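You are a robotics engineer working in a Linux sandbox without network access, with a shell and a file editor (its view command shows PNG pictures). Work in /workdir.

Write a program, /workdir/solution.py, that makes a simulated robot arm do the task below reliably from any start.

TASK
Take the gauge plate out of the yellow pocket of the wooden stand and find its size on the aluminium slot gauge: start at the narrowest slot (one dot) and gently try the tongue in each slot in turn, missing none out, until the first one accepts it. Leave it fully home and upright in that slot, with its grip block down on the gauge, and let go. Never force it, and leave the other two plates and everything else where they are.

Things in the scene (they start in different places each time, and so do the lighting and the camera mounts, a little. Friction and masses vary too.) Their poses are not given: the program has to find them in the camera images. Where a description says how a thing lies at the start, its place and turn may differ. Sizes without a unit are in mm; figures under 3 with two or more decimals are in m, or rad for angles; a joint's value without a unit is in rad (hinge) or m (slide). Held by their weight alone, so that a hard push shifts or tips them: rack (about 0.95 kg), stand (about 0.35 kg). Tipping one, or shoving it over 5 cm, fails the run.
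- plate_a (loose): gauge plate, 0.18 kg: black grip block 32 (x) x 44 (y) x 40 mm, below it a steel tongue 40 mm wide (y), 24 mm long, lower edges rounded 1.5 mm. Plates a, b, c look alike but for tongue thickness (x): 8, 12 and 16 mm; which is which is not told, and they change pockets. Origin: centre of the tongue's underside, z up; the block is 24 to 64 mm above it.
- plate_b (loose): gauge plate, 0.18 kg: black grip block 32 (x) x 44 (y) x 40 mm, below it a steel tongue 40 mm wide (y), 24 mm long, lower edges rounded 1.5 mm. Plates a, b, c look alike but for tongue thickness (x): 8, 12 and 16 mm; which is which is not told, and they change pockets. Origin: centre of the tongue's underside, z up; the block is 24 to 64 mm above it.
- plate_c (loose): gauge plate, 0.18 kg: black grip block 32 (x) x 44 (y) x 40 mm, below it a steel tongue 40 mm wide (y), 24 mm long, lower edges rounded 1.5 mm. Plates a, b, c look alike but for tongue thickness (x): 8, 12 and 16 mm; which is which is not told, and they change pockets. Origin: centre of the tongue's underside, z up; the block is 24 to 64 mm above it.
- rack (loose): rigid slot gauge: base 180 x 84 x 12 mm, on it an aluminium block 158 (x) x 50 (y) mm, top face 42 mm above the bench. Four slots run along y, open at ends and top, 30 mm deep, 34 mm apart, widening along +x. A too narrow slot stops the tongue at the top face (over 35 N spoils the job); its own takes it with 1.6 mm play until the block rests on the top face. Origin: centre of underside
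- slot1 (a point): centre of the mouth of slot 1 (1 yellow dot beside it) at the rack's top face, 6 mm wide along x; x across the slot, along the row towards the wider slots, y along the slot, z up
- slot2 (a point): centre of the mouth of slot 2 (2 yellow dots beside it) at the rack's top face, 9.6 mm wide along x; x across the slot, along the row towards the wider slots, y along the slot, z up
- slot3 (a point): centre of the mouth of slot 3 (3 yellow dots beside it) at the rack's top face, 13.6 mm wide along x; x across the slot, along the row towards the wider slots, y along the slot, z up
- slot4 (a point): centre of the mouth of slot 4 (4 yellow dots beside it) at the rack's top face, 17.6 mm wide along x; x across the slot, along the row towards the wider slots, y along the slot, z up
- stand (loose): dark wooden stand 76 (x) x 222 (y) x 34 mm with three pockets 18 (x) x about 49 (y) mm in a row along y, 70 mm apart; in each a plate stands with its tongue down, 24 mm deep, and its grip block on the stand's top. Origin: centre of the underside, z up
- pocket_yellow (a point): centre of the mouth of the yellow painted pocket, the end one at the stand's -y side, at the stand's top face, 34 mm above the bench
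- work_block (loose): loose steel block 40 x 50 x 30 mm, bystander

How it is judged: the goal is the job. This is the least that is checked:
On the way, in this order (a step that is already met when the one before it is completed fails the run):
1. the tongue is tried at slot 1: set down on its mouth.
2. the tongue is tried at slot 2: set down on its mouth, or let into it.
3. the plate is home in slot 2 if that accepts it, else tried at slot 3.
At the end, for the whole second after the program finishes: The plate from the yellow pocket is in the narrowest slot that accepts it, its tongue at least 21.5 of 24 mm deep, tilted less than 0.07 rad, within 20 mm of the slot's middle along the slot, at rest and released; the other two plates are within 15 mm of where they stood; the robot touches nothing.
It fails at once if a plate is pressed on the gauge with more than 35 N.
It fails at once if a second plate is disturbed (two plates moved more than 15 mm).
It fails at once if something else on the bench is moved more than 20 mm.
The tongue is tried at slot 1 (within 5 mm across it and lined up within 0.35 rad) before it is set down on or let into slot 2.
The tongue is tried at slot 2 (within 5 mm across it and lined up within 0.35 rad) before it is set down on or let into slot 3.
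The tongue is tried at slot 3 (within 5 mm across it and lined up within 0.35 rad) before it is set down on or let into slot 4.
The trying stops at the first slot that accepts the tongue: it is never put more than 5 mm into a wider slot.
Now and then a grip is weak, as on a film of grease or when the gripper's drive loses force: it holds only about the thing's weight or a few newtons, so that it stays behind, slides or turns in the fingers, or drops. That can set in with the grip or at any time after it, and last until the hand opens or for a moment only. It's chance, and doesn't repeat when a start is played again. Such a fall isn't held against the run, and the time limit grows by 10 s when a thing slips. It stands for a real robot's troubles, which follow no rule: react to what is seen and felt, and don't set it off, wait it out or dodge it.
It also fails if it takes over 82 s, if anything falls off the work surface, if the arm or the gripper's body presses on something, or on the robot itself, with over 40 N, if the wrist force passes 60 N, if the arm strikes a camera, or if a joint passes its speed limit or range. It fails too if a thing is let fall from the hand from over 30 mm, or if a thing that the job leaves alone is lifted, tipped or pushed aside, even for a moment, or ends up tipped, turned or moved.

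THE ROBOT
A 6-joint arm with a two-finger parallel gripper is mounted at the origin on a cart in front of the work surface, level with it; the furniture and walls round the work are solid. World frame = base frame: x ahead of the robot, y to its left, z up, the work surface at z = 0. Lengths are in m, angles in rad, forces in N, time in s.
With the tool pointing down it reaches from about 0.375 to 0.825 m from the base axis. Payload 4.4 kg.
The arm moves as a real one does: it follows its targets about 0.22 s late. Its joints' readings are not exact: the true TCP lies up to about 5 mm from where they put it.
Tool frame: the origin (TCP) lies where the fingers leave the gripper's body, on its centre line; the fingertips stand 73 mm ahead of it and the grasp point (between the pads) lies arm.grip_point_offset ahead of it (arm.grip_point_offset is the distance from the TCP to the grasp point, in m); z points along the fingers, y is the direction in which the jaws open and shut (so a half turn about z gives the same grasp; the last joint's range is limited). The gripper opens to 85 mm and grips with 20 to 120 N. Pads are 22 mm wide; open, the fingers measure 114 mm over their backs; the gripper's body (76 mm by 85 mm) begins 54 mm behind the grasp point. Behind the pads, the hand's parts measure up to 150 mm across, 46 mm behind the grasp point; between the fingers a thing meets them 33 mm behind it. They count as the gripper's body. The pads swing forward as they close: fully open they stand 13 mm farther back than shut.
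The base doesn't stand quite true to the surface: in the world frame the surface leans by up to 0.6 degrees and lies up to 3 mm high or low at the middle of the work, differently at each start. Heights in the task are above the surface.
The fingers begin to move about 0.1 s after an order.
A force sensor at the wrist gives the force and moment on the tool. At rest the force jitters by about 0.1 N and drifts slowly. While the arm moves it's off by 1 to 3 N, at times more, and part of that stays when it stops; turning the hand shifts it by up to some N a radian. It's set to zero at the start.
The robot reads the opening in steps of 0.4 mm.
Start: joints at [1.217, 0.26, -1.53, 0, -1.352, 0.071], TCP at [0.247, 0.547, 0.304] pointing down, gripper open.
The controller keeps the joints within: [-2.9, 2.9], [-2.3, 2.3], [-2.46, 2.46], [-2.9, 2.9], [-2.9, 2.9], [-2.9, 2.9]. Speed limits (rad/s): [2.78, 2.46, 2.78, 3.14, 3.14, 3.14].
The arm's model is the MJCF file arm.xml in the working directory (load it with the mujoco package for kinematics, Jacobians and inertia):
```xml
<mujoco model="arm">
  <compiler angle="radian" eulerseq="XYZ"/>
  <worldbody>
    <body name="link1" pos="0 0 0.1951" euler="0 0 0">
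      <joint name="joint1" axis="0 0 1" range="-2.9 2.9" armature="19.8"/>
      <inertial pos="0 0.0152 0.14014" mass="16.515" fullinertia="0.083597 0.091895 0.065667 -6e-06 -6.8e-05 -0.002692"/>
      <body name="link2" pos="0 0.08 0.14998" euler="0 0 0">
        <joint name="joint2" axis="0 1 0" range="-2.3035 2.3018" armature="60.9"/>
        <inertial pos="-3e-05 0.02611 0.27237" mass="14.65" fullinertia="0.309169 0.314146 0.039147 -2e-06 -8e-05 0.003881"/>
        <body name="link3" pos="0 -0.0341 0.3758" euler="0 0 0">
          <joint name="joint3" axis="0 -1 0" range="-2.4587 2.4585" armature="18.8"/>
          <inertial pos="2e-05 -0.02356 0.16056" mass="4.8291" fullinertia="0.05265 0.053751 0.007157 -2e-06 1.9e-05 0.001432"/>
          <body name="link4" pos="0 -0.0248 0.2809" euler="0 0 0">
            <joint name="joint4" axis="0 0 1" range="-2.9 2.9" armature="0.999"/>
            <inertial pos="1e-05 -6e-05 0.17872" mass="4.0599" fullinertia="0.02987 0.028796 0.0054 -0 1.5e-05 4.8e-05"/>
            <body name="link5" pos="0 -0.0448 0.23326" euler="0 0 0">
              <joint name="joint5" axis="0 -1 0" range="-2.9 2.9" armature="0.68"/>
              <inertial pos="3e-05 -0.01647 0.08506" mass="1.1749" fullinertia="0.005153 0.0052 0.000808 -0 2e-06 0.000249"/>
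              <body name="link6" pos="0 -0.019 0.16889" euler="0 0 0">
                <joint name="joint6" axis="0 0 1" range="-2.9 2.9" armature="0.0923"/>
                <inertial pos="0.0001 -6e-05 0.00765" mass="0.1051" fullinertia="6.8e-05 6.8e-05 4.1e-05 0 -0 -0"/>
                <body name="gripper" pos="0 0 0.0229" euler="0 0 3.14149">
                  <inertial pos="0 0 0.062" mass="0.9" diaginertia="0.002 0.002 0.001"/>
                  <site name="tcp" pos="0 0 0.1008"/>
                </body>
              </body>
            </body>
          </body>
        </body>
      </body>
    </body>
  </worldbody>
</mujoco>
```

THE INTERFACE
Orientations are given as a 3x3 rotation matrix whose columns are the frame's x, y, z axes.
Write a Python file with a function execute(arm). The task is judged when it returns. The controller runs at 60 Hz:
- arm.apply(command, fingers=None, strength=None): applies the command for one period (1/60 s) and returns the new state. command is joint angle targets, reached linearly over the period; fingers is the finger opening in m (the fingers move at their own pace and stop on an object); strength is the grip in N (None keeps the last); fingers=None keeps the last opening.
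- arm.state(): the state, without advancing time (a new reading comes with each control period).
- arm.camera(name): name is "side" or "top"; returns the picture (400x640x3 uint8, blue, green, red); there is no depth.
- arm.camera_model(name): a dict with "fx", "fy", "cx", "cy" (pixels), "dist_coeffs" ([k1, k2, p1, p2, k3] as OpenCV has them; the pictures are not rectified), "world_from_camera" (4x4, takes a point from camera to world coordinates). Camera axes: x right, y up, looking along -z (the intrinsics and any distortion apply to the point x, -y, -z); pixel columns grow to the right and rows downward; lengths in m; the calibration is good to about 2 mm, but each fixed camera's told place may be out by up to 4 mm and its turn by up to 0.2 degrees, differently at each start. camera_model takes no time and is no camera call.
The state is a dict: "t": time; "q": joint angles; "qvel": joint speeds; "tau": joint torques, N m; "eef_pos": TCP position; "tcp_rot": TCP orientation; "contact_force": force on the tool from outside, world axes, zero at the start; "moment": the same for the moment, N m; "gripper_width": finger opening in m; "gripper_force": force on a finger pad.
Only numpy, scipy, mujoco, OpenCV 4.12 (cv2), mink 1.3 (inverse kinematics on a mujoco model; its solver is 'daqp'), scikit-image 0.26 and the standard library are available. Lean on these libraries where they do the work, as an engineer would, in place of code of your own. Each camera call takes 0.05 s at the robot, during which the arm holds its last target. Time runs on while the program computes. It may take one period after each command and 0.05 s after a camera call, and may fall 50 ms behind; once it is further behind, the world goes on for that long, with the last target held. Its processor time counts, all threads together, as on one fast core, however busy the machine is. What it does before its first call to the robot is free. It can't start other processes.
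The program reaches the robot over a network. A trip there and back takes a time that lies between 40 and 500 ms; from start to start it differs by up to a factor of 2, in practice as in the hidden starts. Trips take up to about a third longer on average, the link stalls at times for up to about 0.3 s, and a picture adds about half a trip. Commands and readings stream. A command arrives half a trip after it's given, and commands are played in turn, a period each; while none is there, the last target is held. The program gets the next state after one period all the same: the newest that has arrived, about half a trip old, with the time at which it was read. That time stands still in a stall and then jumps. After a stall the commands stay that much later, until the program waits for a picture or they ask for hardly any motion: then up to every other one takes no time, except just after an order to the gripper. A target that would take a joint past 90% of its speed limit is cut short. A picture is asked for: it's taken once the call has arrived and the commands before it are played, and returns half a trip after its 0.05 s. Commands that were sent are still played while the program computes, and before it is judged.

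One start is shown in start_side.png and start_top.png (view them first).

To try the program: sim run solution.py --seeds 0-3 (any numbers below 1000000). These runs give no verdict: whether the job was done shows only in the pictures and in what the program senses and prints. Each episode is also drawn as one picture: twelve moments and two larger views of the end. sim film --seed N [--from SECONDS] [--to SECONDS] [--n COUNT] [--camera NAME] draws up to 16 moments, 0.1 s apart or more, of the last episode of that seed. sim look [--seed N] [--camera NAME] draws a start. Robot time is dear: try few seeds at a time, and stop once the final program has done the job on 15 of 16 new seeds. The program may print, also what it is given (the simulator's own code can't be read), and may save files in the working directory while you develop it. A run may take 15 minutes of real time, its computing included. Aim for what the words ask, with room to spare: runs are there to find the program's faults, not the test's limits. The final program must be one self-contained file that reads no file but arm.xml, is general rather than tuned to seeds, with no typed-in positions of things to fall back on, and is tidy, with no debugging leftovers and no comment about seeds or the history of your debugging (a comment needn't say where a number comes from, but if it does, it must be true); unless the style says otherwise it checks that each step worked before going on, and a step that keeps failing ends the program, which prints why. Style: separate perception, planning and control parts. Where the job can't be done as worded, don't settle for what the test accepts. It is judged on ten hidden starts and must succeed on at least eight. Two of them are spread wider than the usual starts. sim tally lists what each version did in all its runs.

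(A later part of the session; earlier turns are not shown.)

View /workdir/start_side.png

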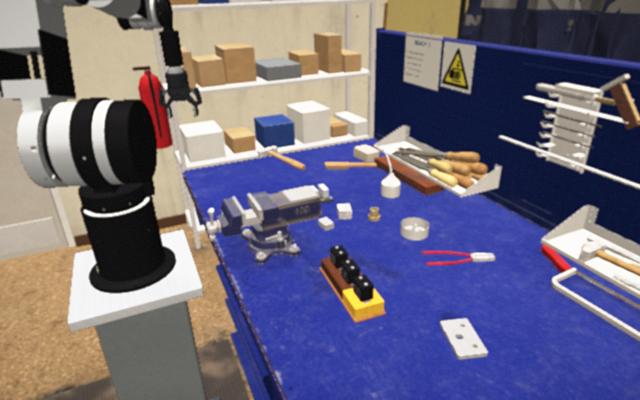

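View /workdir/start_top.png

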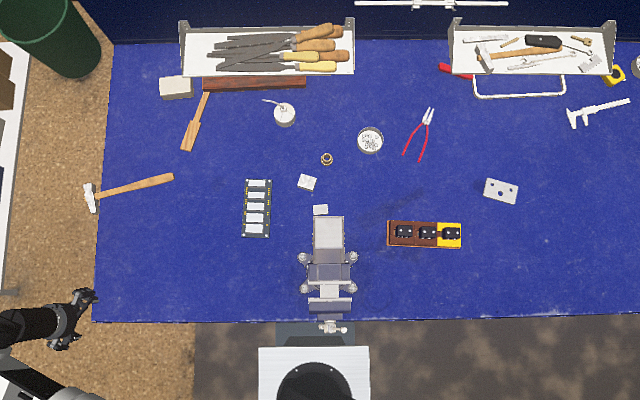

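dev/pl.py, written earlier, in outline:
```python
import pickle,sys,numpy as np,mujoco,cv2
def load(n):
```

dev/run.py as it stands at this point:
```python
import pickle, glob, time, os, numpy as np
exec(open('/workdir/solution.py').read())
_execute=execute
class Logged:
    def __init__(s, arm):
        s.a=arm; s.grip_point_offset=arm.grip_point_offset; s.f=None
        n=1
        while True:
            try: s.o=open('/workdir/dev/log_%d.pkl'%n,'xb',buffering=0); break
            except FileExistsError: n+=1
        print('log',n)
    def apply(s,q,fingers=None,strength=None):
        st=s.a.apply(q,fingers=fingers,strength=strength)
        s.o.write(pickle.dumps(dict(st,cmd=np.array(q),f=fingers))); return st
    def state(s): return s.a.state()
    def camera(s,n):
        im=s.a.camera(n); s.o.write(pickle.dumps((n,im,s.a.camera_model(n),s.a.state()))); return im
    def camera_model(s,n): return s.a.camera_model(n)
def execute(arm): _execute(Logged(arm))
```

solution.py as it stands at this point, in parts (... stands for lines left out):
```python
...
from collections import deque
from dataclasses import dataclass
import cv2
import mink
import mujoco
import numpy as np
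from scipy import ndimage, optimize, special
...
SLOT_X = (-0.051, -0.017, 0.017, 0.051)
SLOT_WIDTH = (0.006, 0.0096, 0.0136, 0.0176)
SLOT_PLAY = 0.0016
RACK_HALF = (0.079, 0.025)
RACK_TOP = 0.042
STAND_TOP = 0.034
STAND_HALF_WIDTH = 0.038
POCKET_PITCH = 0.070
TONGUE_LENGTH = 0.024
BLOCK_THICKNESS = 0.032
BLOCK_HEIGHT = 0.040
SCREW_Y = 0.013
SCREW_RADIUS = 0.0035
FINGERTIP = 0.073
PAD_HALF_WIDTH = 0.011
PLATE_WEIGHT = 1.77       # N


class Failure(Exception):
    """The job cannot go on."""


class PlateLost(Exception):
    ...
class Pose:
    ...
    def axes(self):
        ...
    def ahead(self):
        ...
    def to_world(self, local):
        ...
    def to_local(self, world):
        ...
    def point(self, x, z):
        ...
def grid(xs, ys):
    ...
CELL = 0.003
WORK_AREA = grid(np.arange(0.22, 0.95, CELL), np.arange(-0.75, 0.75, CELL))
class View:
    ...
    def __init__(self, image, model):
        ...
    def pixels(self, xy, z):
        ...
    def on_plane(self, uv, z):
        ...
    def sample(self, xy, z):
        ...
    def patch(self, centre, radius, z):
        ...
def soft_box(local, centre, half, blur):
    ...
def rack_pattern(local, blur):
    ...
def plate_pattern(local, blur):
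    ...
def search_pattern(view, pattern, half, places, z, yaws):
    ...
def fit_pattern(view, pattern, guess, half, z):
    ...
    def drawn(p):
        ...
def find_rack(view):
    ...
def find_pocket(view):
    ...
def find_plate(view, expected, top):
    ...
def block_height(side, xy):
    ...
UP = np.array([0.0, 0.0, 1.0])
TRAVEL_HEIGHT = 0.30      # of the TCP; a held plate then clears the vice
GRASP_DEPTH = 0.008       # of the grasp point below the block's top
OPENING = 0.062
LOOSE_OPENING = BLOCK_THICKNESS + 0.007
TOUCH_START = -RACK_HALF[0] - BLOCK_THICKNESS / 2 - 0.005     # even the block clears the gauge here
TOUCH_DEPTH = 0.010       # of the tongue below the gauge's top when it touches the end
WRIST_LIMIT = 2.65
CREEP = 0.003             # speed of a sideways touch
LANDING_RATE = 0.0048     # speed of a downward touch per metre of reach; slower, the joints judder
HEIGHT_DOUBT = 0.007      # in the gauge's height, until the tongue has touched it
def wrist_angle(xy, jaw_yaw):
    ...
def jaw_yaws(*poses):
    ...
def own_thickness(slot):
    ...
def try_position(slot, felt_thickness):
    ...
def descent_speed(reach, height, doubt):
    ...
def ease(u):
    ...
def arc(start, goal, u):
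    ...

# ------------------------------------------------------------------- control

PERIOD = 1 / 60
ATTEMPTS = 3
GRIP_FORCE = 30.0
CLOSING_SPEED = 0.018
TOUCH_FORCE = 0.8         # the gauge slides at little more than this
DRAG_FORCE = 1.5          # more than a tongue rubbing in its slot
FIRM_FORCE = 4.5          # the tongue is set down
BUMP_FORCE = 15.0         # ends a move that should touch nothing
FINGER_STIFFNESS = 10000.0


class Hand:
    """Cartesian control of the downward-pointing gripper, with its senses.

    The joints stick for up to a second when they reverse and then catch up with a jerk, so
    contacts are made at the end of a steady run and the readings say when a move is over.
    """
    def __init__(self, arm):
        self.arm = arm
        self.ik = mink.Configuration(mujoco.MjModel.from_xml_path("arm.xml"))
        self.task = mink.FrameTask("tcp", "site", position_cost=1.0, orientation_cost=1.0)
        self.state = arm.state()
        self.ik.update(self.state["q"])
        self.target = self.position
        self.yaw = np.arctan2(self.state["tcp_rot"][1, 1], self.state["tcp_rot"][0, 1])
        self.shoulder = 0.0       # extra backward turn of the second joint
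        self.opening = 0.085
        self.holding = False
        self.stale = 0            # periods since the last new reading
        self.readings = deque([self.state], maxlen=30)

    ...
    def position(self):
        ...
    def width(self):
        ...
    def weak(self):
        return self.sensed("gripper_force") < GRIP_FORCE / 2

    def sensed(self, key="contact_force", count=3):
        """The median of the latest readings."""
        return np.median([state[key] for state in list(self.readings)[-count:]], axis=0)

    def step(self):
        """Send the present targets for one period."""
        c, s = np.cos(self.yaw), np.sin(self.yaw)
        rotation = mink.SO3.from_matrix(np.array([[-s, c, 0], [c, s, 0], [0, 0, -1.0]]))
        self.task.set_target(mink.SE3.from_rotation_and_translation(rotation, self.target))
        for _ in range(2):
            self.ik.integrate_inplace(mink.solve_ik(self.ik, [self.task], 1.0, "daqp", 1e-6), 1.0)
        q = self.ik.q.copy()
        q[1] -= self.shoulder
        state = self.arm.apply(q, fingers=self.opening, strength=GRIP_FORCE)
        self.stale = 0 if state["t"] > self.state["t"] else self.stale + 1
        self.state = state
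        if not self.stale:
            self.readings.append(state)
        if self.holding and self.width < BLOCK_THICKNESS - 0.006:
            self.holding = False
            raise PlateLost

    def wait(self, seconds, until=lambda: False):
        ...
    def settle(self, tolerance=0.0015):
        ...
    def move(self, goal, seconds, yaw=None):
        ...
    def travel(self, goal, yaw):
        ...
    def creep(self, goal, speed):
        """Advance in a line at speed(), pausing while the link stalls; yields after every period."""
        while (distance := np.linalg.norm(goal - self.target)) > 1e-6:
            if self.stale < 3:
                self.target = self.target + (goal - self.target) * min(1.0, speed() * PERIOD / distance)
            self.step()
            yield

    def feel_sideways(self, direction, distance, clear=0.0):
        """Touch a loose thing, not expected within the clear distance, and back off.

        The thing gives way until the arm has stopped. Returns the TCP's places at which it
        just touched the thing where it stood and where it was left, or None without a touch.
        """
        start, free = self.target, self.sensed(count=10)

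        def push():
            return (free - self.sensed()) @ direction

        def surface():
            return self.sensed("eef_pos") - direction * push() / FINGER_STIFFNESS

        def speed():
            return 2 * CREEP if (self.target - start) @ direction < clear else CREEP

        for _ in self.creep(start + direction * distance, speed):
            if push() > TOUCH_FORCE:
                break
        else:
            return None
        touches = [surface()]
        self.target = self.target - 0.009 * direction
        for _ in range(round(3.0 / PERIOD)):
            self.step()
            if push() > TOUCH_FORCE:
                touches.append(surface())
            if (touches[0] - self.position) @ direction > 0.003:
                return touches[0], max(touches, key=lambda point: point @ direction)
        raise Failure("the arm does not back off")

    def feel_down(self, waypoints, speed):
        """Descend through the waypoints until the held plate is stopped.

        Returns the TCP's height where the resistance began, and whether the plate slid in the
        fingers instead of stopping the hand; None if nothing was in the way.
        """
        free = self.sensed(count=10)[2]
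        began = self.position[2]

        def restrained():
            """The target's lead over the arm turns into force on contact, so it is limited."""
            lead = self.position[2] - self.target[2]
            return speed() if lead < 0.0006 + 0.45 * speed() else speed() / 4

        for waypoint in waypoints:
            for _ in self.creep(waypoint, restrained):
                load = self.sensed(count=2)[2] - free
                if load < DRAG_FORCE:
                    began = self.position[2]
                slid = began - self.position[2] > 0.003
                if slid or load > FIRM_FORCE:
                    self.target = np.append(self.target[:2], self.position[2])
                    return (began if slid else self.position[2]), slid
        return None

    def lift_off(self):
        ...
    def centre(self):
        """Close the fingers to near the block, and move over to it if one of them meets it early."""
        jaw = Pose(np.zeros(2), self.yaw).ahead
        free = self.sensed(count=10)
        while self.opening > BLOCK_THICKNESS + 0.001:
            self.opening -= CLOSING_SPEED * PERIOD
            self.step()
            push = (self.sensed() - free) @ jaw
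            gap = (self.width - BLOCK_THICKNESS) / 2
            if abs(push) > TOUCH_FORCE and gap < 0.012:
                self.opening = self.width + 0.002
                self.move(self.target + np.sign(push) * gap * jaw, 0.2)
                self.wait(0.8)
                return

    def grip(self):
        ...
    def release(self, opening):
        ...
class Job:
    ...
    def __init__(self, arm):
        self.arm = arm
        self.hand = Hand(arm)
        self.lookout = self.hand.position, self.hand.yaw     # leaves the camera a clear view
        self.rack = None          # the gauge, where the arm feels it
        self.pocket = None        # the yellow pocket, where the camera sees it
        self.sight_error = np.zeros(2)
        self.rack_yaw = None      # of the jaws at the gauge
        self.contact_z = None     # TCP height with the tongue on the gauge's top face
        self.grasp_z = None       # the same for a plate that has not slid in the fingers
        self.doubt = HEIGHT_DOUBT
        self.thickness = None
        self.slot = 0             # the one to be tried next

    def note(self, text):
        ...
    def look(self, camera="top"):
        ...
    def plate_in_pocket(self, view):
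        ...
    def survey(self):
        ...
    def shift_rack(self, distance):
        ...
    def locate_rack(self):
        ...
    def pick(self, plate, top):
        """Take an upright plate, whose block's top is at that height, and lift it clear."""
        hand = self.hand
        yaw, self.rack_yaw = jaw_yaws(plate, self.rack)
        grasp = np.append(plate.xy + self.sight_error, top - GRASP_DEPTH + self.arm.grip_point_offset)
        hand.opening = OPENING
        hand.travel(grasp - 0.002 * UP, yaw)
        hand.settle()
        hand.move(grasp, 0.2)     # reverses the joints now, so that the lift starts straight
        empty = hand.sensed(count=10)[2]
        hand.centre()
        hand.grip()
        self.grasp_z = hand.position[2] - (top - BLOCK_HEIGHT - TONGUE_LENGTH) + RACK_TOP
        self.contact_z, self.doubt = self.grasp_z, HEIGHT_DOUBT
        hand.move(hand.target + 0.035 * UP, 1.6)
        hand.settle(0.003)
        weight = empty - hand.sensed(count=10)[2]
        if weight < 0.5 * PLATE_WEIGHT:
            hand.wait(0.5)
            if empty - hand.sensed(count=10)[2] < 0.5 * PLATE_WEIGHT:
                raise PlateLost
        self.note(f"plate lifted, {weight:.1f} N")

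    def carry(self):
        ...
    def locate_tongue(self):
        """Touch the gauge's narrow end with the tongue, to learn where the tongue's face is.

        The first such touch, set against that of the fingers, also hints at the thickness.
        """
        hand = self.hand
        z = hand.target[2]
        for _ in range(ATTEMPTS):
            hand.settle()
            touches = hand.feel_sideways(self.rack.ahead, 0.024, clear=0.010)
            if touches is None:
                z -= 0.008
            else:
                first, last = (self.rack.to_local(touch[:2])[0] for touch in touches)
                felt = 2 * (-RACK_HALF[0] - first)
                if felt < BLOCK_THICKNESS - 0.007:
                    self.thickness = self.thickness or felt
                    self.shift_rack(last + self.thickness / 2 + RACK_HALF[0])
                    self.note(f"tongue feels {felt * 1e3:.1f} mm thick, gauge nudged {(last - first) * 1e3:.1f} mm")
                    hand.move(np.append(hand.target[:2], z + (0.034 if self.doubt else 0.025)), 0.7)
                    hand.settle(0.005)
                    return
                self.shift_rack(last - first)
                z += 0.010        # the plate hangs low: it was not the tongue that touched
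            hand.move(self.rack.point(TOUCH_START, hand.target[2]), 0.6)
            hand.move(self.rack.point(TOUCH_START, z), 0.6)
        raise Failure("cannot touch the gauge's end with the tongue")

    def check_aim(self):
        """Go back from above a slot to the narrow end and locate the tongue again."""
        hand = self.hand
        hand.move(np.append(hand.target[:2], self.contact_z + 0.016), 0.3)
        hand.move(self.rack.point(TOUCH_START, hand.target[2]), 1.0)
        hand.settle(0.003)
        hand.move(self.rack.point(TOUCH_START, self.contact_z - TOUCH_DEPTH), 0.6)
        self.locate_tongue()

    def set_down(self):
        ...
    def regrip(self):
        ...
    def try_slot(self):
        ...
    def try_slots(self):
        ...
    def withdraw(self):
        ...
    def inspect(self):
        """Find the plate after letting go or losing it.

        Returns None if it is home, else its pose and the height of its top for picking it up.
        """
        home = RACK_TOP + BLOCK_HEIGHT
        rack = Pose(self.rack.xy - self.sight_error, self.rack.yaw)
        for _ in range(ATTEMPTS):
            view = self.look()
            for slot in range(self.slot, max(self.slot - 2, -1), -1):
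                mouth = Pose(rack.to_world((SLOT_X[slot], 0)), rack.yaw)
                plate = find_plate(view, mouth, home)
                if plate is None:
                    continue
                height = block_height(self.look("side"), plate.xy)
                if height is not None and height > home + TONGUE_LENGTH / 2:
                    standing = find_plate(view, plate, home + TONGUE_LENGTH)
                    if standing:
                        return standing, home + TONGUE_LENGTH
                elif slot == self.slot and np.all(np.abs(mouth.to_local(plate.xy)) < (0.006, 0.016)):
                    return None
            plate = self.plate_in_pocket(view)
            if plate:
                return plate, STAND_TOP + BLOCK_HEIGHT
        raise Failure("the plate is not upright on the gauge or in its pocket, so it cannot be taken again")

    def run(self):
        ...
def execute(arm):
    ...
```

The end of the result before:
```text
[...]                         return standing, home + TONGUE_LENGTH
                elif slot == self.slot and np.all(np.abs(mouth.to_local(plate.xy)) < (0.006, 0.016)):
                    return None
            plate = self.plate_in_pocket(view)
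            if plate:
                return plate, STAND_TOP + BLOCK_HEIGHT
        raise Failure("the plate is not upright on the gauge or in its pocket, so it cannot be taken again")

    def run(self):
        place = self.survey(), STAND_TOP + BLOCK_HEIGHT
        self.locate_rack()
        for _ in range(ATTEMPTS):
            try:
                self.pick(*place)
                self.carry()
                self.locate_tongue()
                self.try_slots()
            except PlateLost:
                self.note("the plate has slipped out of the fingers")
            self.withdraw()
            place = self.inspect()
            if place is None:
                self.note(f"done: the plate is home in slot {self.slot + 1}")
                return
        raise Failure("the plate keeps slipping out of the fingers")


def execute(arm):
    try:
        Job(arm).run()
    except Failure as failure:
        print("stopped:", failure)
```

```bash
cd /workdir; python - <<'E'
import sys; sys.path.insert(0,'/workdir/dev'); sys.path.insert(0,'/workdir')
from pl import *; import solution as S
from scipy.ndimage import median_filter as mf
for n in range(4,22):
    d,a=load(n); r=S.find_rack(S.View(*d['pics'][0][1:3])); x=r.to_local(a['c'][:,:2])[:,0]; dx=np.diff(x); out=[]
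    for i in np.where((dx<-.008)&(dx>-.0095)&(np.abs(np.diff(a['c'][:,2]))<1e-5)&(np.abs(np.r_[0,dx[:-1]])<2e-4))[0]:
        j=i
        while abs(a['c'][j,2]-a['c'][i,2])<1e-5 and x[j]-x[j-12]>1e-6: j-=1
        F=-mf(a['F']@r.ahead,3); M=mf(a['M']@np.cross(S.UP,r.ahead),3)/.23
        F=F-np.median(F[j-10:j]); M=M-np.median(M[j-10:j])
        out.append('F %.2f..%.2f pk %.1f  M %.2f..%.2f pk %.1f'%(F[j:i-12].min(),F[j:i-12].max(),F[i:i+20].max(),M[j:i-12].min(),M[j:i-12].max(),M[i:i+20].max()))
    print(n,' | '.join(out[:2]))
E
```

```text
4 F -0.44..0.19 pk 2.0  M -0.06..0.04 pk 1.5 | F -0.53..0.01 pk 1.5  M -0.02..0.08 pk 1.8
5 F -0.40..0.15 pk 2.4  M -0.08..0.03 pk 2.0 | F -0.59..0.00 pk 2.0  M -0.08..0.05 pk 2.3
6 F -0.30..0.30 pk 2.5  M -0.08..0.06 pk 1.8 | F -0.35..0.18 pk 2.0  M -0.06..0.09 pk 2.0
7 F -0.20..0.32 pk 2.6  M -0.03..0.05 pk 2.0 | F -0.12..0.41 pk 2.4  M -0.05..0.06 pk 2.2
8 F -0.15..0.20 pk 2.9  M -0.08..0.03 pk 2.2 | F -0.12..0.63 pk 2.7  M -0.07..0.08 pk 2.4
9 F -0.37..-0.04 pk 2.0  M -0.05..0.02 pk 1.7 | F -0.16..0.49 pk 2.2  M -0.14..0.13 pk 2.0
10 F -0.48..0.16 pk 2.4  M -0.09..0.05 pk 2.0 | F -0.35..0.28 pk 2.0  M -0.07..0.06 pk 2.1
11 F -0.54..0.15 pk 2.0  M -0.10..0.02 pk 1.7 | F -0.19..0.36 pk 2.0  M -0.11..0.12 pk 1.9
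12 F -0.39..0.28 pk 2.4  M -0.05..0.04 pk 1.9 | F -0.42..0.17 pk 2.0  M -0.08..0.07 pk 2.2
13 F -0.15..0.31 pk 2.8  M -0.06..0.05 pk 2.1 | F -0.22..0.35 pk 2.3  M -0.06..0.12 pk 2.3
14 F -0.54..-0.04 pk 1.6  M -0.07..0.01 pk 1.5 | F -0.09..0.44 pk 2.0  M 0.01..0.09 pk 1.7
15 F -0.06..0.51 pk 2.8  M -0.04..0.10 pk 2.0 | F -0.24..0.49 pk 2.4  M -0.08..0.08 pk 2.1
16 F -0.05..0.53 pk 3.0  M -0.04..0.09 pk 2.1 | F -0.31..0.25 pk 2.3  M -0.06..0.09 pk 2.2
17 F -0.25..0.21 pk 2.8  M -0.07..0.03 pk 2.2 | F -0.02..0.59 pk 2.8  M -0.07..0.10 pk 2.5
18 F -0.25..0.28 pk 2.4  M -0.05..0.06 pk 1.9 | F -0.29..0.28 pk 2.2  M -0.07..0.09 pk 2.1
19 F -0.46..0.12 pk 2.7  M -0.04..0.06 pk 2.1 | F -0.31..0.21 pk 2.4  M -0.11..0.08 pk 2.3
20 F -0.28..0.32 pk 2.9  M -0.05..0.02 pk 2.2 | F -0.38..0.35 pk 2.7  M -0.12..0.10 pk 2.8
21 F -0.18..0.43 pk 2.7  M -0.05..0.05 pk 2.0 | F -0.59..0.06 pk 1.8  M -0.07..0.10 pk 2.1
```

```bash
cd /workdir; python - <<'E'
exec(open('dev/ed.py').read())
rep('''    def step(self):''','''    def push(self, direction, free):
        """The force against a level direction at the tip, from the moment's change since it was free.

        The moment is far less noisy than the force.
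        """
        return (self.sensed("moment") - free) @ np.cross(UP, direction) / SENSOR_LEVER

    def step(self):''')
rep("FINGER_STIFFNESS = 10000.0\n","FINGER_STIFFNESS = 10000.0\nSENSOR_LEVER = 0.23       # about the distance from the wrist sensor to a touch\n")
rep("TOUCH_FORCE = 0.8         # the gauge slides at little more than this","TOUCH_FORCE = 0.7         # the gauge slides at about 2 N")
rep('''        start, free = self.target, self.sensed(count=10)

        def push():
            return (free - self.sensed()) @ direction

''','''        start, free = self.target, self.sensed("moment", 10)

''')
s=s.replace("push()","self.push(direction, free)")
rep('''        free = self.sensed(count=10)
        while self.opening > BLOCK_THICKNESS + 0.001''','''        free = self.sensed("moment", 10)
        while self.opening > BLOCK_THICKNESS + 0.001''')
rep("push = (self.sensed() - free) @ jaw","push = self.push(jaw, free)")
rep("self.target + np.sign(push) * gap * jaw","self.target - np.sign(push) * gap * jaw")
rep("        empty = hand.sensed(count=10)[2]\n","")
between("        hand.settle(0.003)\n        weight","    def carry",'''        hand.settle(0.005)
        self.note("plate lifted")

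''')
rep("PLATE_WEIGHT = 1.77       # N\n","")
rep('''        """Send the present targets for one period."""''','''        """Send the present targets for one period, and watch that a held plate is still there."""''')
rep("        self.slot = 0             # the one to be tried next\n","        self.slot = 0             # the one to be tried next\n        self.felt_home = False\n")
rep('''mm down")
''','''mm down")
                self.felt_home = depth > TONGUE_LENGTH - 0.002
''')
rep('height = block_height(self.look("side"), plate.xy)','height = home if self.felt_home else block_height(self.look("side"), plate.xy)')
rep("        self.sight_error = np.zeros(2)\n","        self.sight_error = None   # from where the camera sees a thing to where the arm feels it\n")
rep("def feel_sideways(self, direction, distance, clear=0.0)","def feel_sideways(self, direction, distance, clear)")
rep("        self.readings = deque([self.state], maxlen=30)","        self.readings = deque([self.state], maxlen=10)")
rep("""        self.doubt = HEIGHT_DOUBT
        self.thickness = None
""","""        self.doubt = HEIGHT_DOUBT
        self.thickness = None     # of the tongue, as felt; it aims the tries, the slots decide
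""")
save()
E
sim run dev/run.py --seeds 100-107 | grep -v drawn
```

```text
seed 100: ran (57.08 s, 0.75 s of it while the program computed)
  peaks (forces smoothed over 0.04 s; joint_speed as a share of its limit): {'wrist_N': 15.17, 'joint_speed': 0.6}
  printed:
    log 25
      9.7 s  gauge felt -3.0 mm from where it was seen, nudged 0.7 mm
     21.2 s  plate lifted
     30.5 s  tongue feels 7.9 mm thick, gauge nudged 0.5 mm
     39.8 s  slot 1 stops the tongue
     50.4 s  slot 2 accepts the tongue, 24.0 mm down
     55.4 s  done: the plate is home in slot 2
seed 101: ran (53.95 s, 0.69 s of it while the program computed)
  peaks (forces smoothed over 0.04 s; joint_speed as a share of its limit): {'wrist_N': 16.29, 'joint_speed': 0.46}
  printed:
    log 24
      9.7 s  gauge felt -1.3 mm from where it was seen, nudged 0.6 mm
     18.1 s  plate lifted
     27.0 s  tongue feels 8.6 mm thick, gauge nudged 0.6 mm
     37.1 s  slot 1 stops the tongue
     47.6 s  slot 2 accepts the tongue, 23.6 mm down
     52.3 s  done: the plate is home in slot 2
seed 102: ran (51.73 s, 0.68 s of it while the program computed)
  peaks (forces smoothed over 0.04 s; joint_speed as a share of its limit): {'wrist_N': 16.75, 'joint_speed': 0.51}
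  printed:
    log 23
      8.6 s  gauge felt -6.6 mm from where it was seen, nudged 0.9 mm
     17.4 s  plate lifted
     27.1 s  tongue feels 8.3 mm thick, gauge nudged 0.5 mm
     34.6 s  slot 1 stops the tongue
     45.3 s  slot 2 accepts the tongue, 24.0 mm down
     50.0 s  done: the plate is home in slot 2
seed 103: ran (53.23 s, 0.62 s of it while the program computed)
  peaks (forces smoothed over 0.04 s; joint_speed as a share of its limit): {'wrist_N': 14.48, 'joint_speed': 0.5}
  printed:
    log 22
      8.9 s  gauge felt -3.0 mm from where it was seen, nudged 0.9 mm
     17.7 s  plate lifted
     27.3 s  tongue feels 8.8 mm thick, gauge nudged 0.5 mm
     36.2 s  slot 1 stops the tongue
     46.9 s  slot 2 accepts the tongue, 23.8 mm down
     51.5 s  done: the plate is home in slot 2
seed 104: ran (64.44 s, 0.55 s of it while the program computed)
  peaks (forces smoothed over 0.04 s; joint_speed as a share of its limit): {'wrist_N': 17.48, 'joint_speed': 0.59}
  printed:
    log 26
     10.7 s  gauge felt +2.2 mm from where it was seen, nudged 0.9 mm
     19.0 s  plate lifted
     26.7 s  tongue feels 16.0 mm thick, gauge nudged 0.6 mm
     35.3 s  slot 1 stops the tongue
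     41.0 s  slot 2 stops the tongue
     46.4 s  slot 3 stops the tongue
     57.5 s  slot 4 accepts the tongue, 24.2 mm down
     62.7 s  done: the plate is home in slot 4
seed 105: ran (60.8 s, 0.64 s of it while the program computed)
  peaks (forces smoothed over 0.04 s; joint_speed as a share of its limit): {'wrist_N': 16.82, 'joint_speed': 0.48}
  printed:
    log 27
      7.8 s  gauge felt -6.5 mm from where it was seen, nudged 0.5 mm
     16.4 s  plate lifted
     24.9 s  tongue feels 15.6 mm thick, gauge nudged 0.8 mm
     33.9 s  slot 1 stops the tongue
     39.0 s  slot 2 stops the tongue
     44.4 s  slot 3 stops the tongue
     54.5 s  slot 4 accepts the tongue, 24.2 mm down
     59.2 s  done: the plate is home in slot 4
seed 106: ran (60.78 s, 0.61 s of it while the program computed)
  peaks (forces smoothed over 0.04 s; joint_speed as a share of its limit): {'wrist_N': 16.99, 'joint_speed': 0.5}
  printed:
    log 28
      9.7 s  gauge felt -1.5 mm from where it was seen, nudged 0.3 mm
     18.1 s  plate lifted
     26.0 s  tongue feels 16.2 mm thick, gauge nudged 0.3 mm
     34.0 s  slot 1 stops the tongue
     39.1 s  slot 2 stops the tongue
     44.3 s  slot 3 stops the tongue
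     54.3 s  slot 4 accepts the tongue, 23.9 mm down
     59.1 s  done: the plate is home in slot 4
seed 107: ran (61.84 s, 0.73 s of it while the program computed)
  peaks (forces smoothed over 0.04 s; joint_speed as a share of its limit): {'wrist_N': 16.27, 'joint_speed': 0.54}
  printed:
    log 29
     10.2 s  gauge felt +1.4 mm from where it was seen, nudged 0.7 mm
     18.6 s  plate lifted
     27.3 s  tongue feels 11.7 mm thick, gauge nudged 0.6 mm
     38.9 s  slot 1 stops the tongue
     44.4 s  slot 2 stops the tongue
     55.3 s  slot 3 accepts the tongue, 24.2 mm down
     60.1 s  done: the plate is home in slot 3
8 run
```

```bash
cd /workdir; sim run dev/run.py --seeds 108-115 | grep -v drawn
```

```text
seed 108: ran (56.03 s, 0.59 s of it while the program computed)
  peaks (forces smoothed over 0.04 s; joint_speed as a share of its limit): {'wrist_N': 14.69, 'joint_speed': 0.52}
  printed:
    log 33
      8.5 s  gauge felt -3.1 mm from where it was seen, nudged 0.4 mm
     17.3 s  plate lifted
     26.2 s  tongue feels 12.7 mm thick, gauge nudged 0.4 mm
     34.1 s  slot 1 stops the tongue
     39.5 s  slot 2 stops the tongue
     49.8 s  slot 3 accepts the tongue, 23.6 mm down
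     54.5 s  done: the plate is home in slot 3
seed 109: ran (55.49 s, 0.72 s of it while the program computed)
  peaks (forces smoothed over 0.04 s; joint_speed as a share of its limit): {'wrist_N': 12.77, 'joint_speed': 0.5}
  printed:
    log 30
      9.4 s  gauge felt -3.9 mm from where it was seen, nudged 0.7 mm
     18.1 s  plate lifted
     28.1 s  tongue feels 8.1 mm thick, gauge nudged 0.6 mm
     38.9 s  slot 1 stops the tongue
     49.2 s  slot 2 accepts the tongue, 23.8 mm down
     53.9 s  done: the plate is home in slot 2
seed 110: ran (55.98 s, 0.71 s of it while the program computed)
  peaks (forces smoothed over 0.04 s; joint_speed as a share of its limit): {'wrist_N': 13.12, 'joint_speed': 0.61}
  printed:
    log 31
     11.9 s  gauge felt +4.1 mm from where it was seen, nudged 1.0 mm
     20.5 s  plate lifted
     29.6 s  tongue feels 8.8 mm thick, gauge nudged 1.0 mm
     39.0 s  slot 1 stops the tongue
     49.5 s  slot 2 accepts the tongue, 23.7 mm down
     54.3 s  done: the plate is home in slot 2
seed 111: ran (66.93 s, 0.47 s of it while the program computed)
  peaks (forces smoothed over 0.04 s; joint_speed as a share of its limit): {'wrist_N': 15.8, 'joint_speed': 0.55}
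  printed:
    log 32
      9.7 s  gauge felt -0.4 mm from where it was seen, nudged 1.0 mm
     18.7 s  plate lifted
     26.8 s  tongue feels 16.6 mm thick, gauge nudged 0.7 mm
     38.5 s  slot 1 stops the tongue
     44.0 s  slot 2 stops the tongue
     49.6 s  slot 3 stops the tongue
     60.6 s  slot 4 accepts the tongue, 24.1 mm down
     65.2 s  done: the plate is home in slot 4
seed 112: ran (55.13 s, 0.43 s of it while the program computed)
  peaks (forces smoothed over 0.04 s; joint_speed as a share of its limit): {'wrist_N': 16.71, 'joint_speed': 0.53}
  printed:
    log 34
      8.7 s  gauge felt -3.0 mm from where it was seen, nudged 0.3 mm
     17.1 s  plate lifted
     26.4 s  tongue feels 8.7 mm thick, gauge nudged 0.4 mm
     37.6 s  slot 1 stops the tongue
     48.5 s  slot 2 accepts the tongue, 23.6 mm down
     53.4 s  done: the plate is home in slot 2
seed 113: ran (64.17 s, 0.49 s of it while the program computed)
  peaks (forces smoothed over 0.04 s; joint_speed as a share of its limit): {'wrist_N': 16.71, 'joint_speed': 0.5}
  printed:
    log 35
      7.8 s  gauge felt -5.9 mm from where it was seen, nudged 0.8 mm
     16.8 s  plate lifted
     24.8 s  tongue feels 16.6 mm thick, gauge nudged 0.9 mm
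     31.6 s  slot 1 stops the tongue
     31.6 s  the grip has given way: gripping the plate anew
     40.0 s  slot 2 stops the tongue
     45.8 s  slot 3 stops the tongue
     57.6 s  slot 4 accepts the tongue, 24.1 mm down
     62.4 s  done: the plate is home in slot 4
seed 114: ran (65.7 s, 0.43 s of it while the program computed)
  peaks (forces smoothed over 0.04 s; joint_speed as a share of its limit): {'wrist_N': 15.61, 'joint_speed': 0.5}
  printed:
    log 36
     10.7 s  gauge felt +3.9 mm from where it was seen, nudged 0.5 mm
     19.2 s  plate lifted
     27.5 s  tongue feels 16.4 mm thick, gauge nudged 0.9 mm
     39.0 s  slot 1 stops the tongue
     44.1 s  slot 2 stops the tongue
     49.2 s  slot 3 stops the tongue
     59.5 s  slot 4 accepts the tongue, 23.9 mm down
     64.1 s  done: the plate is home in slot 4
seed 115: ran (61.33 s, 0.47 s of it while the program computed)
  peaks (forces smoothed over 0.04 s; joint_speed as a share of its limit): {'wrist_N': 16.03, 'joint_speed': 0.52}
  printed:
    log 37
      9.6 s  gauge felt -0.2 mm from where it was seen, nudged 0.7 mm
     17.8 s  plate lifted
     26.6 s  tongue feels 11.3 mm thick, gauge nudged 0.9 mm
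     37.9 s  slot 1 stops the tongue
     43.5 s  slot 2 stops the tongue
     55.1 s  slot 3 accepts the tongue, 24.3 mm down
     59.6 s  done: the plate is home in slot 3
8 run
```

```bash
cd /workdir; python - <<'E'
import sys; sys.path.insert(0,'/workdir/dev'); sys.path.insert(0,'/workdir')
from pl import *; import solution as S
o=[]
for n in range(22,38):
    d,a=load(n); T=[p for p in d['pics'] if p[0]=='top']; v0=S.View(*T[0][1:3]); v1=S.View(*T[-1][1:3]); r=S.find_rack(v0); p=S.find_pocket(v0)
    mv=[]
    for k in (1,2):
        e=S.Pose(p.to_world((0,.07*k)),p.yaw); A,B=S.find_plate(v0,e,.074),S.find_plate(v1,e,.074); mv.append(round(np.linalg.norm(A.xy-B.xy)*1e3,1) if A and B else None)
    pl=[(i+1,mo.to_local(q.xy)) for i,x in enumerate(S.SLOT_X) if (q:=S.find_plate(v1,mo:=S.Pose(r.to_world((x,0)),r.yaw),.082))]
    s=a['t']>29; print(n,'neighbours',mv,'slot',[(i,(x*1e3).round(1).tolist()) for i,x in pl],'peak press %.1f'%(a['F'][s,2].max()-np.median(a['F'][s,2])),'min grip %.0f'%a['g'][(a['t']>22)&(a['t']<31)].min())
    df=cv2.absdiff(cv2.GaussianBlur(v0.image,(3,3),0),cv2.GaussianBlur(v1.image,(3,3),0)).max(2)
    im=T[-1][1].copy(); im[df>45]=(im[df>45]*.5+[0,0,127]).astype(np.uint8); o.append(im[80:300,150:520])
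cv2.imwrite('dev/m2.png',np.vstack([np.hstack(o[i:i+4]) for i in range(0,16,4)]))
E
python dev/pl.py 35 15 42; sim tally | tail -15; python -m pyflakes solution.py 2>&1 | head -5; grep -n "DBG\|seed" solution.py; wc -l solution.py
```

View /workdir/dev/m2.png

View /workdir/dev/m.png

```text
22 neighbours [np.float64(0.0), np.float64(0.1)] slot [(2, [1.4, -0.5])] peak press 9.7 min grip 30
23 neighbours [np.float64(0.0), np.float64(0.0)] slot [(2, [1.3, 2.9])] peak press 11.4 min grip 30
24 neighbours [np.float64(0.1), np.float64(0.0)] slot [(2, [1.5, 0.6])] peak press 10.6 min grip 30
25 neighbours [np.float64(0.0), np.float64(0.0)] slot [(2, [1.6, 0.7])] peak press 12.8 min grip 30
26 neighbours [np.float64(1.6), np.float64(1.0)] slot [(4, [2.0, 0.2])] peak press 15.8 min grip 30
27 neighbours [np.float64(2.6), np.float64(0.8)] slot [(4, [2.0, 2.1])] peak press 14.4 min grip 30
28 neighbours [np.float64(1.3), np.float64(0.7)] slot [(4, [1.1, 0.3])] peak press 10.6 min grip 30
29 neighbours [np.float64(1.0), np.float64(0.1)] slot [(3, [1.9, 1.2])] peak press 16.1 min grip 30
30 neighbours [np.float64(0.1), np.float64(0.0)] slot [(2, [1.4, 5.3])] peak press 11.3 min grip 30
31 neighbours [np.float64(0.0), np.float64(0.0)] slot [(2, [1.7, 1.0])] peak press 12.1 min grip 30
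32 neighbours [np.float64(2.6), np.float64(0.7)] slot [(4, [2.7, 3.5])] peak press 16.3 min grip 30
33 neighbours [np.float64(1.2), np.float64(0.2)] slot [(3, [0.7, 3.4])] peak press 13.1 min grip 30
34 neighbours [np.float64(0.0), np.float64(0.0)] slot [(2, [0.4, 3.2])] peak press 12.1 min grip 30
35 neighbours [np.float64(1.8), np.float64(1.5)] slot [(4, [1.9, 4.0])] peak press 18.3 min grip 37
36 neighbours [np.float64(0.8), np.float64(0.2)] slot [(4, [1.6, 2.1])] peak press 12.7 min grip 30
37 neighbours [np.float64(1.0), np.float64(0.3)] slot [(3, [2.1, 0.7])] peak press 15.4 min grip 30
version 1, dev/snap.py: 1 runs, on seeds 0; peak wrist force 0 N, highest fall 0 mm, largest shift of a thing to be left alone 0 mm
version 2, dev/exp1.py: 2 runs, on seeds 0-1; peak wrist force 65 N, highest fall 0 mm, largest shift of a thing to be left alone 0 mm
version 3, dev/run.py: 31 runs, on seeds 0-14,100-115; peak wrist force 25 N, highest fall 0 mm, largest shift of a thing to be left alone 0 mm
version 4, dev/fault.py: 6 runs, on seeds 7,9,11-12,14; peak wrist force 17 N, highest fall 1 mm, largest shift of a thing to be left alone 0 mm
The program as it stands hasn't run.
743 solution.py
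```

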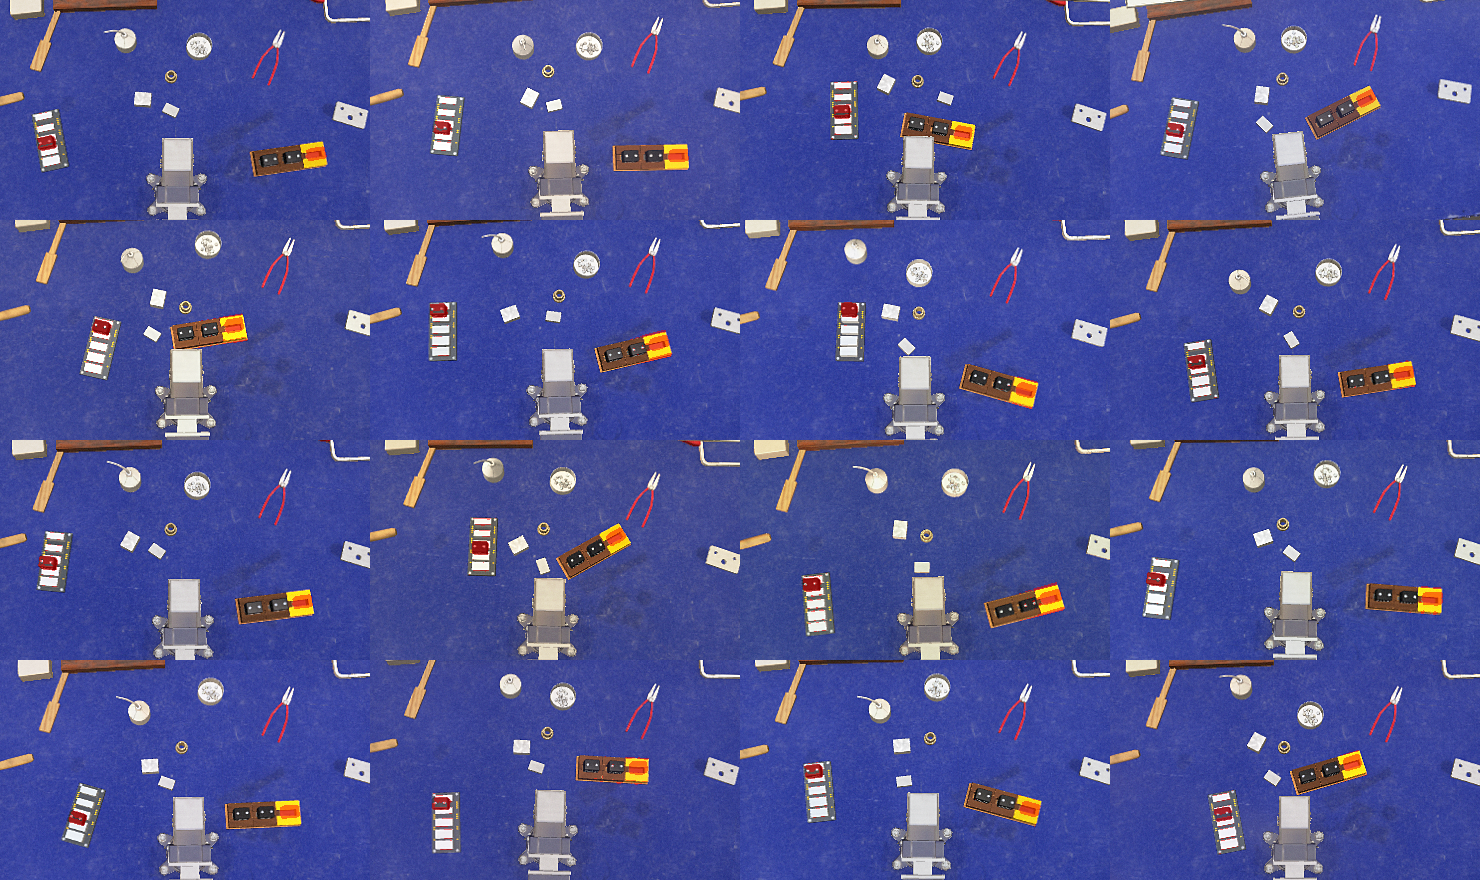

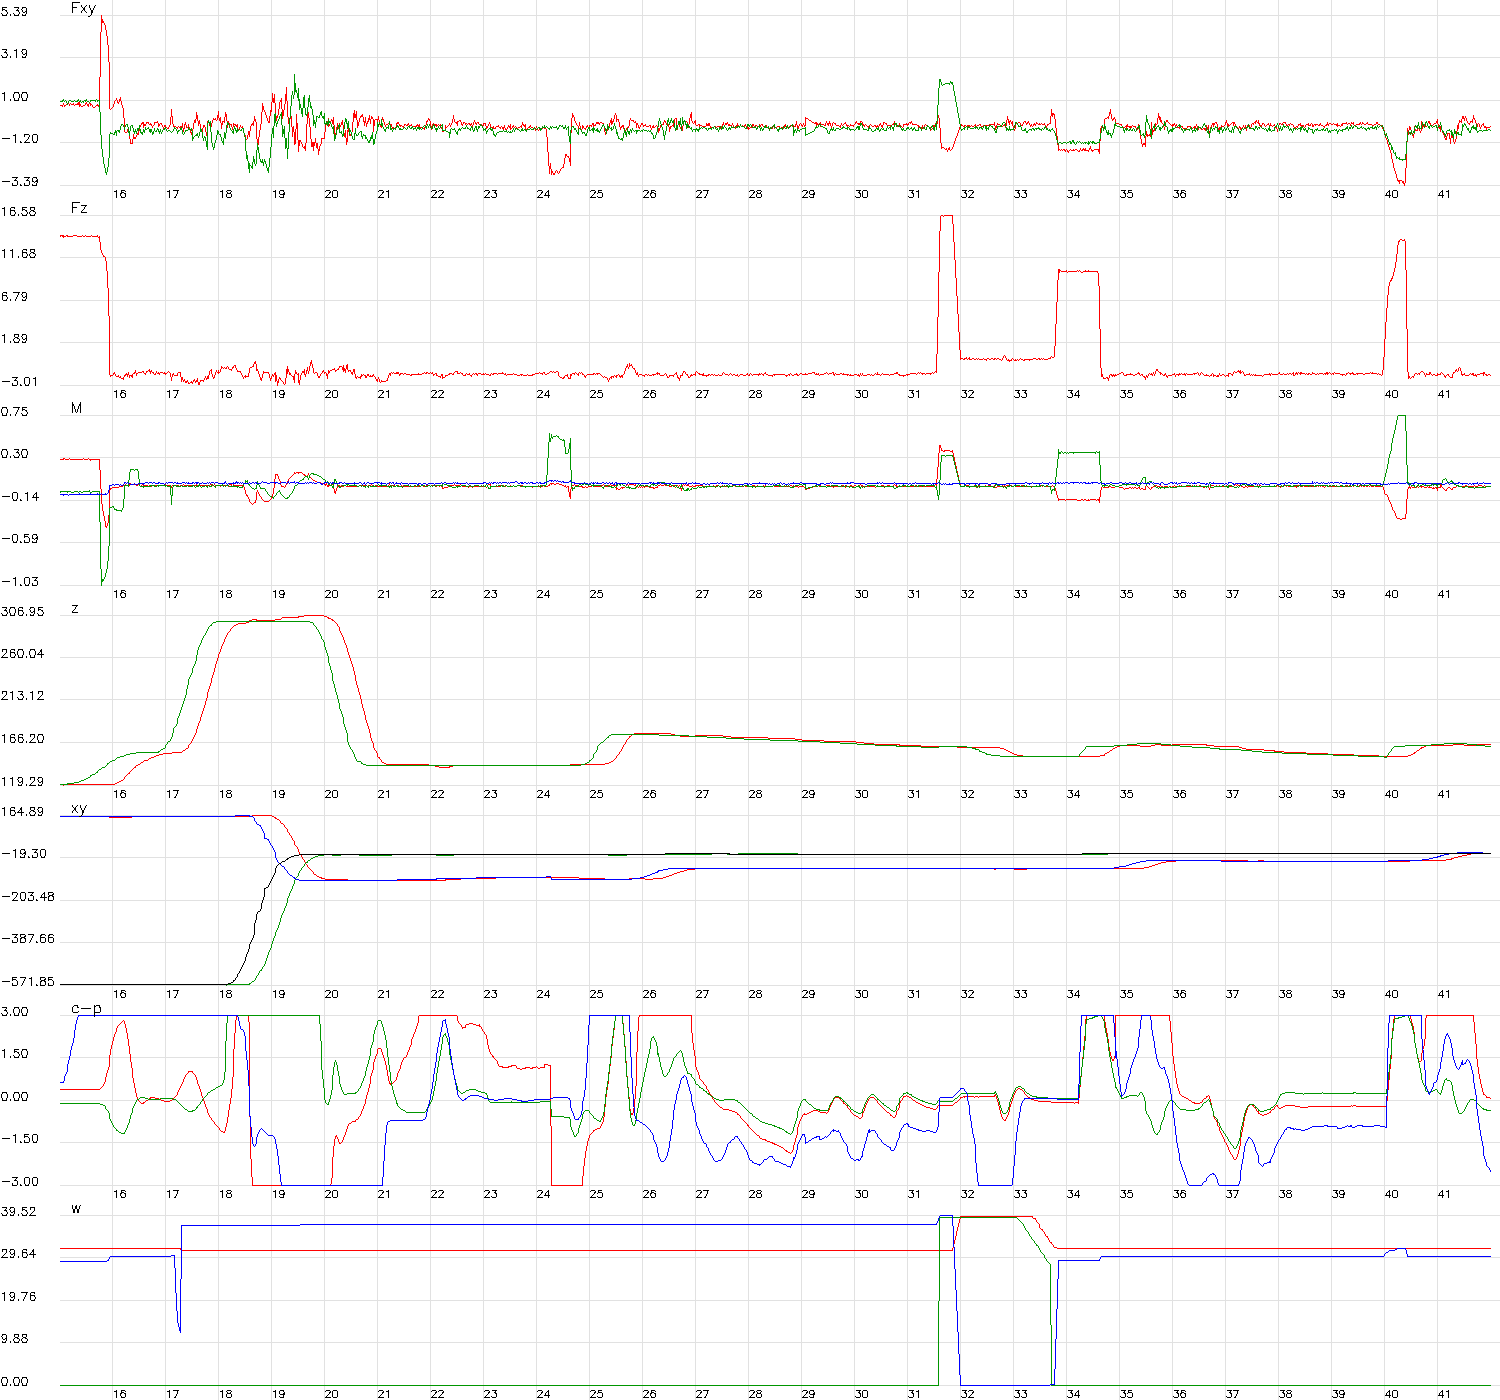

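```bash
cd /workdir; sim run solution.py --seeds 116; sim tally | tail -2
```

```text
seed 116: ran (55.43 s, 0.49 s of it while the program computed)
  peaks (forces smoothed over 0.04 s; joint_speed as a share of its limit): {'wrist_N': 15.03, 'joint_speed': 0.53}
  printed:
      9.1 s  gauge felt -3.9 mm from where it was seen, nudged 0.9 mm
     19.2 s  plate lifted
     28.7 s  tongue feels 8.3 mm thick, gauge nudged 0.5 mm
     38.5 s  slot 1 stops the tongue
     49.3 s  slot 2 accepts the tongue, 23.8 mm down
     53.7 s  done: the plate is home in slot 2
seed 116 drawn, picture: /workdir/pics/film_41_116.png
1 run
version 4, dev/fault.py: 6 runs, on seeds 7,9,11-12,14; peak wrist force 17 N, highest fall 1 mm, largest shift of a thing to be left alone 0 mm
version 5, solution.py as it stands: 1 runs, on seeds 116; peak wrist force 15 N, highest fall 0 mm, largest shift of a thing to be left alone 0 mm
```

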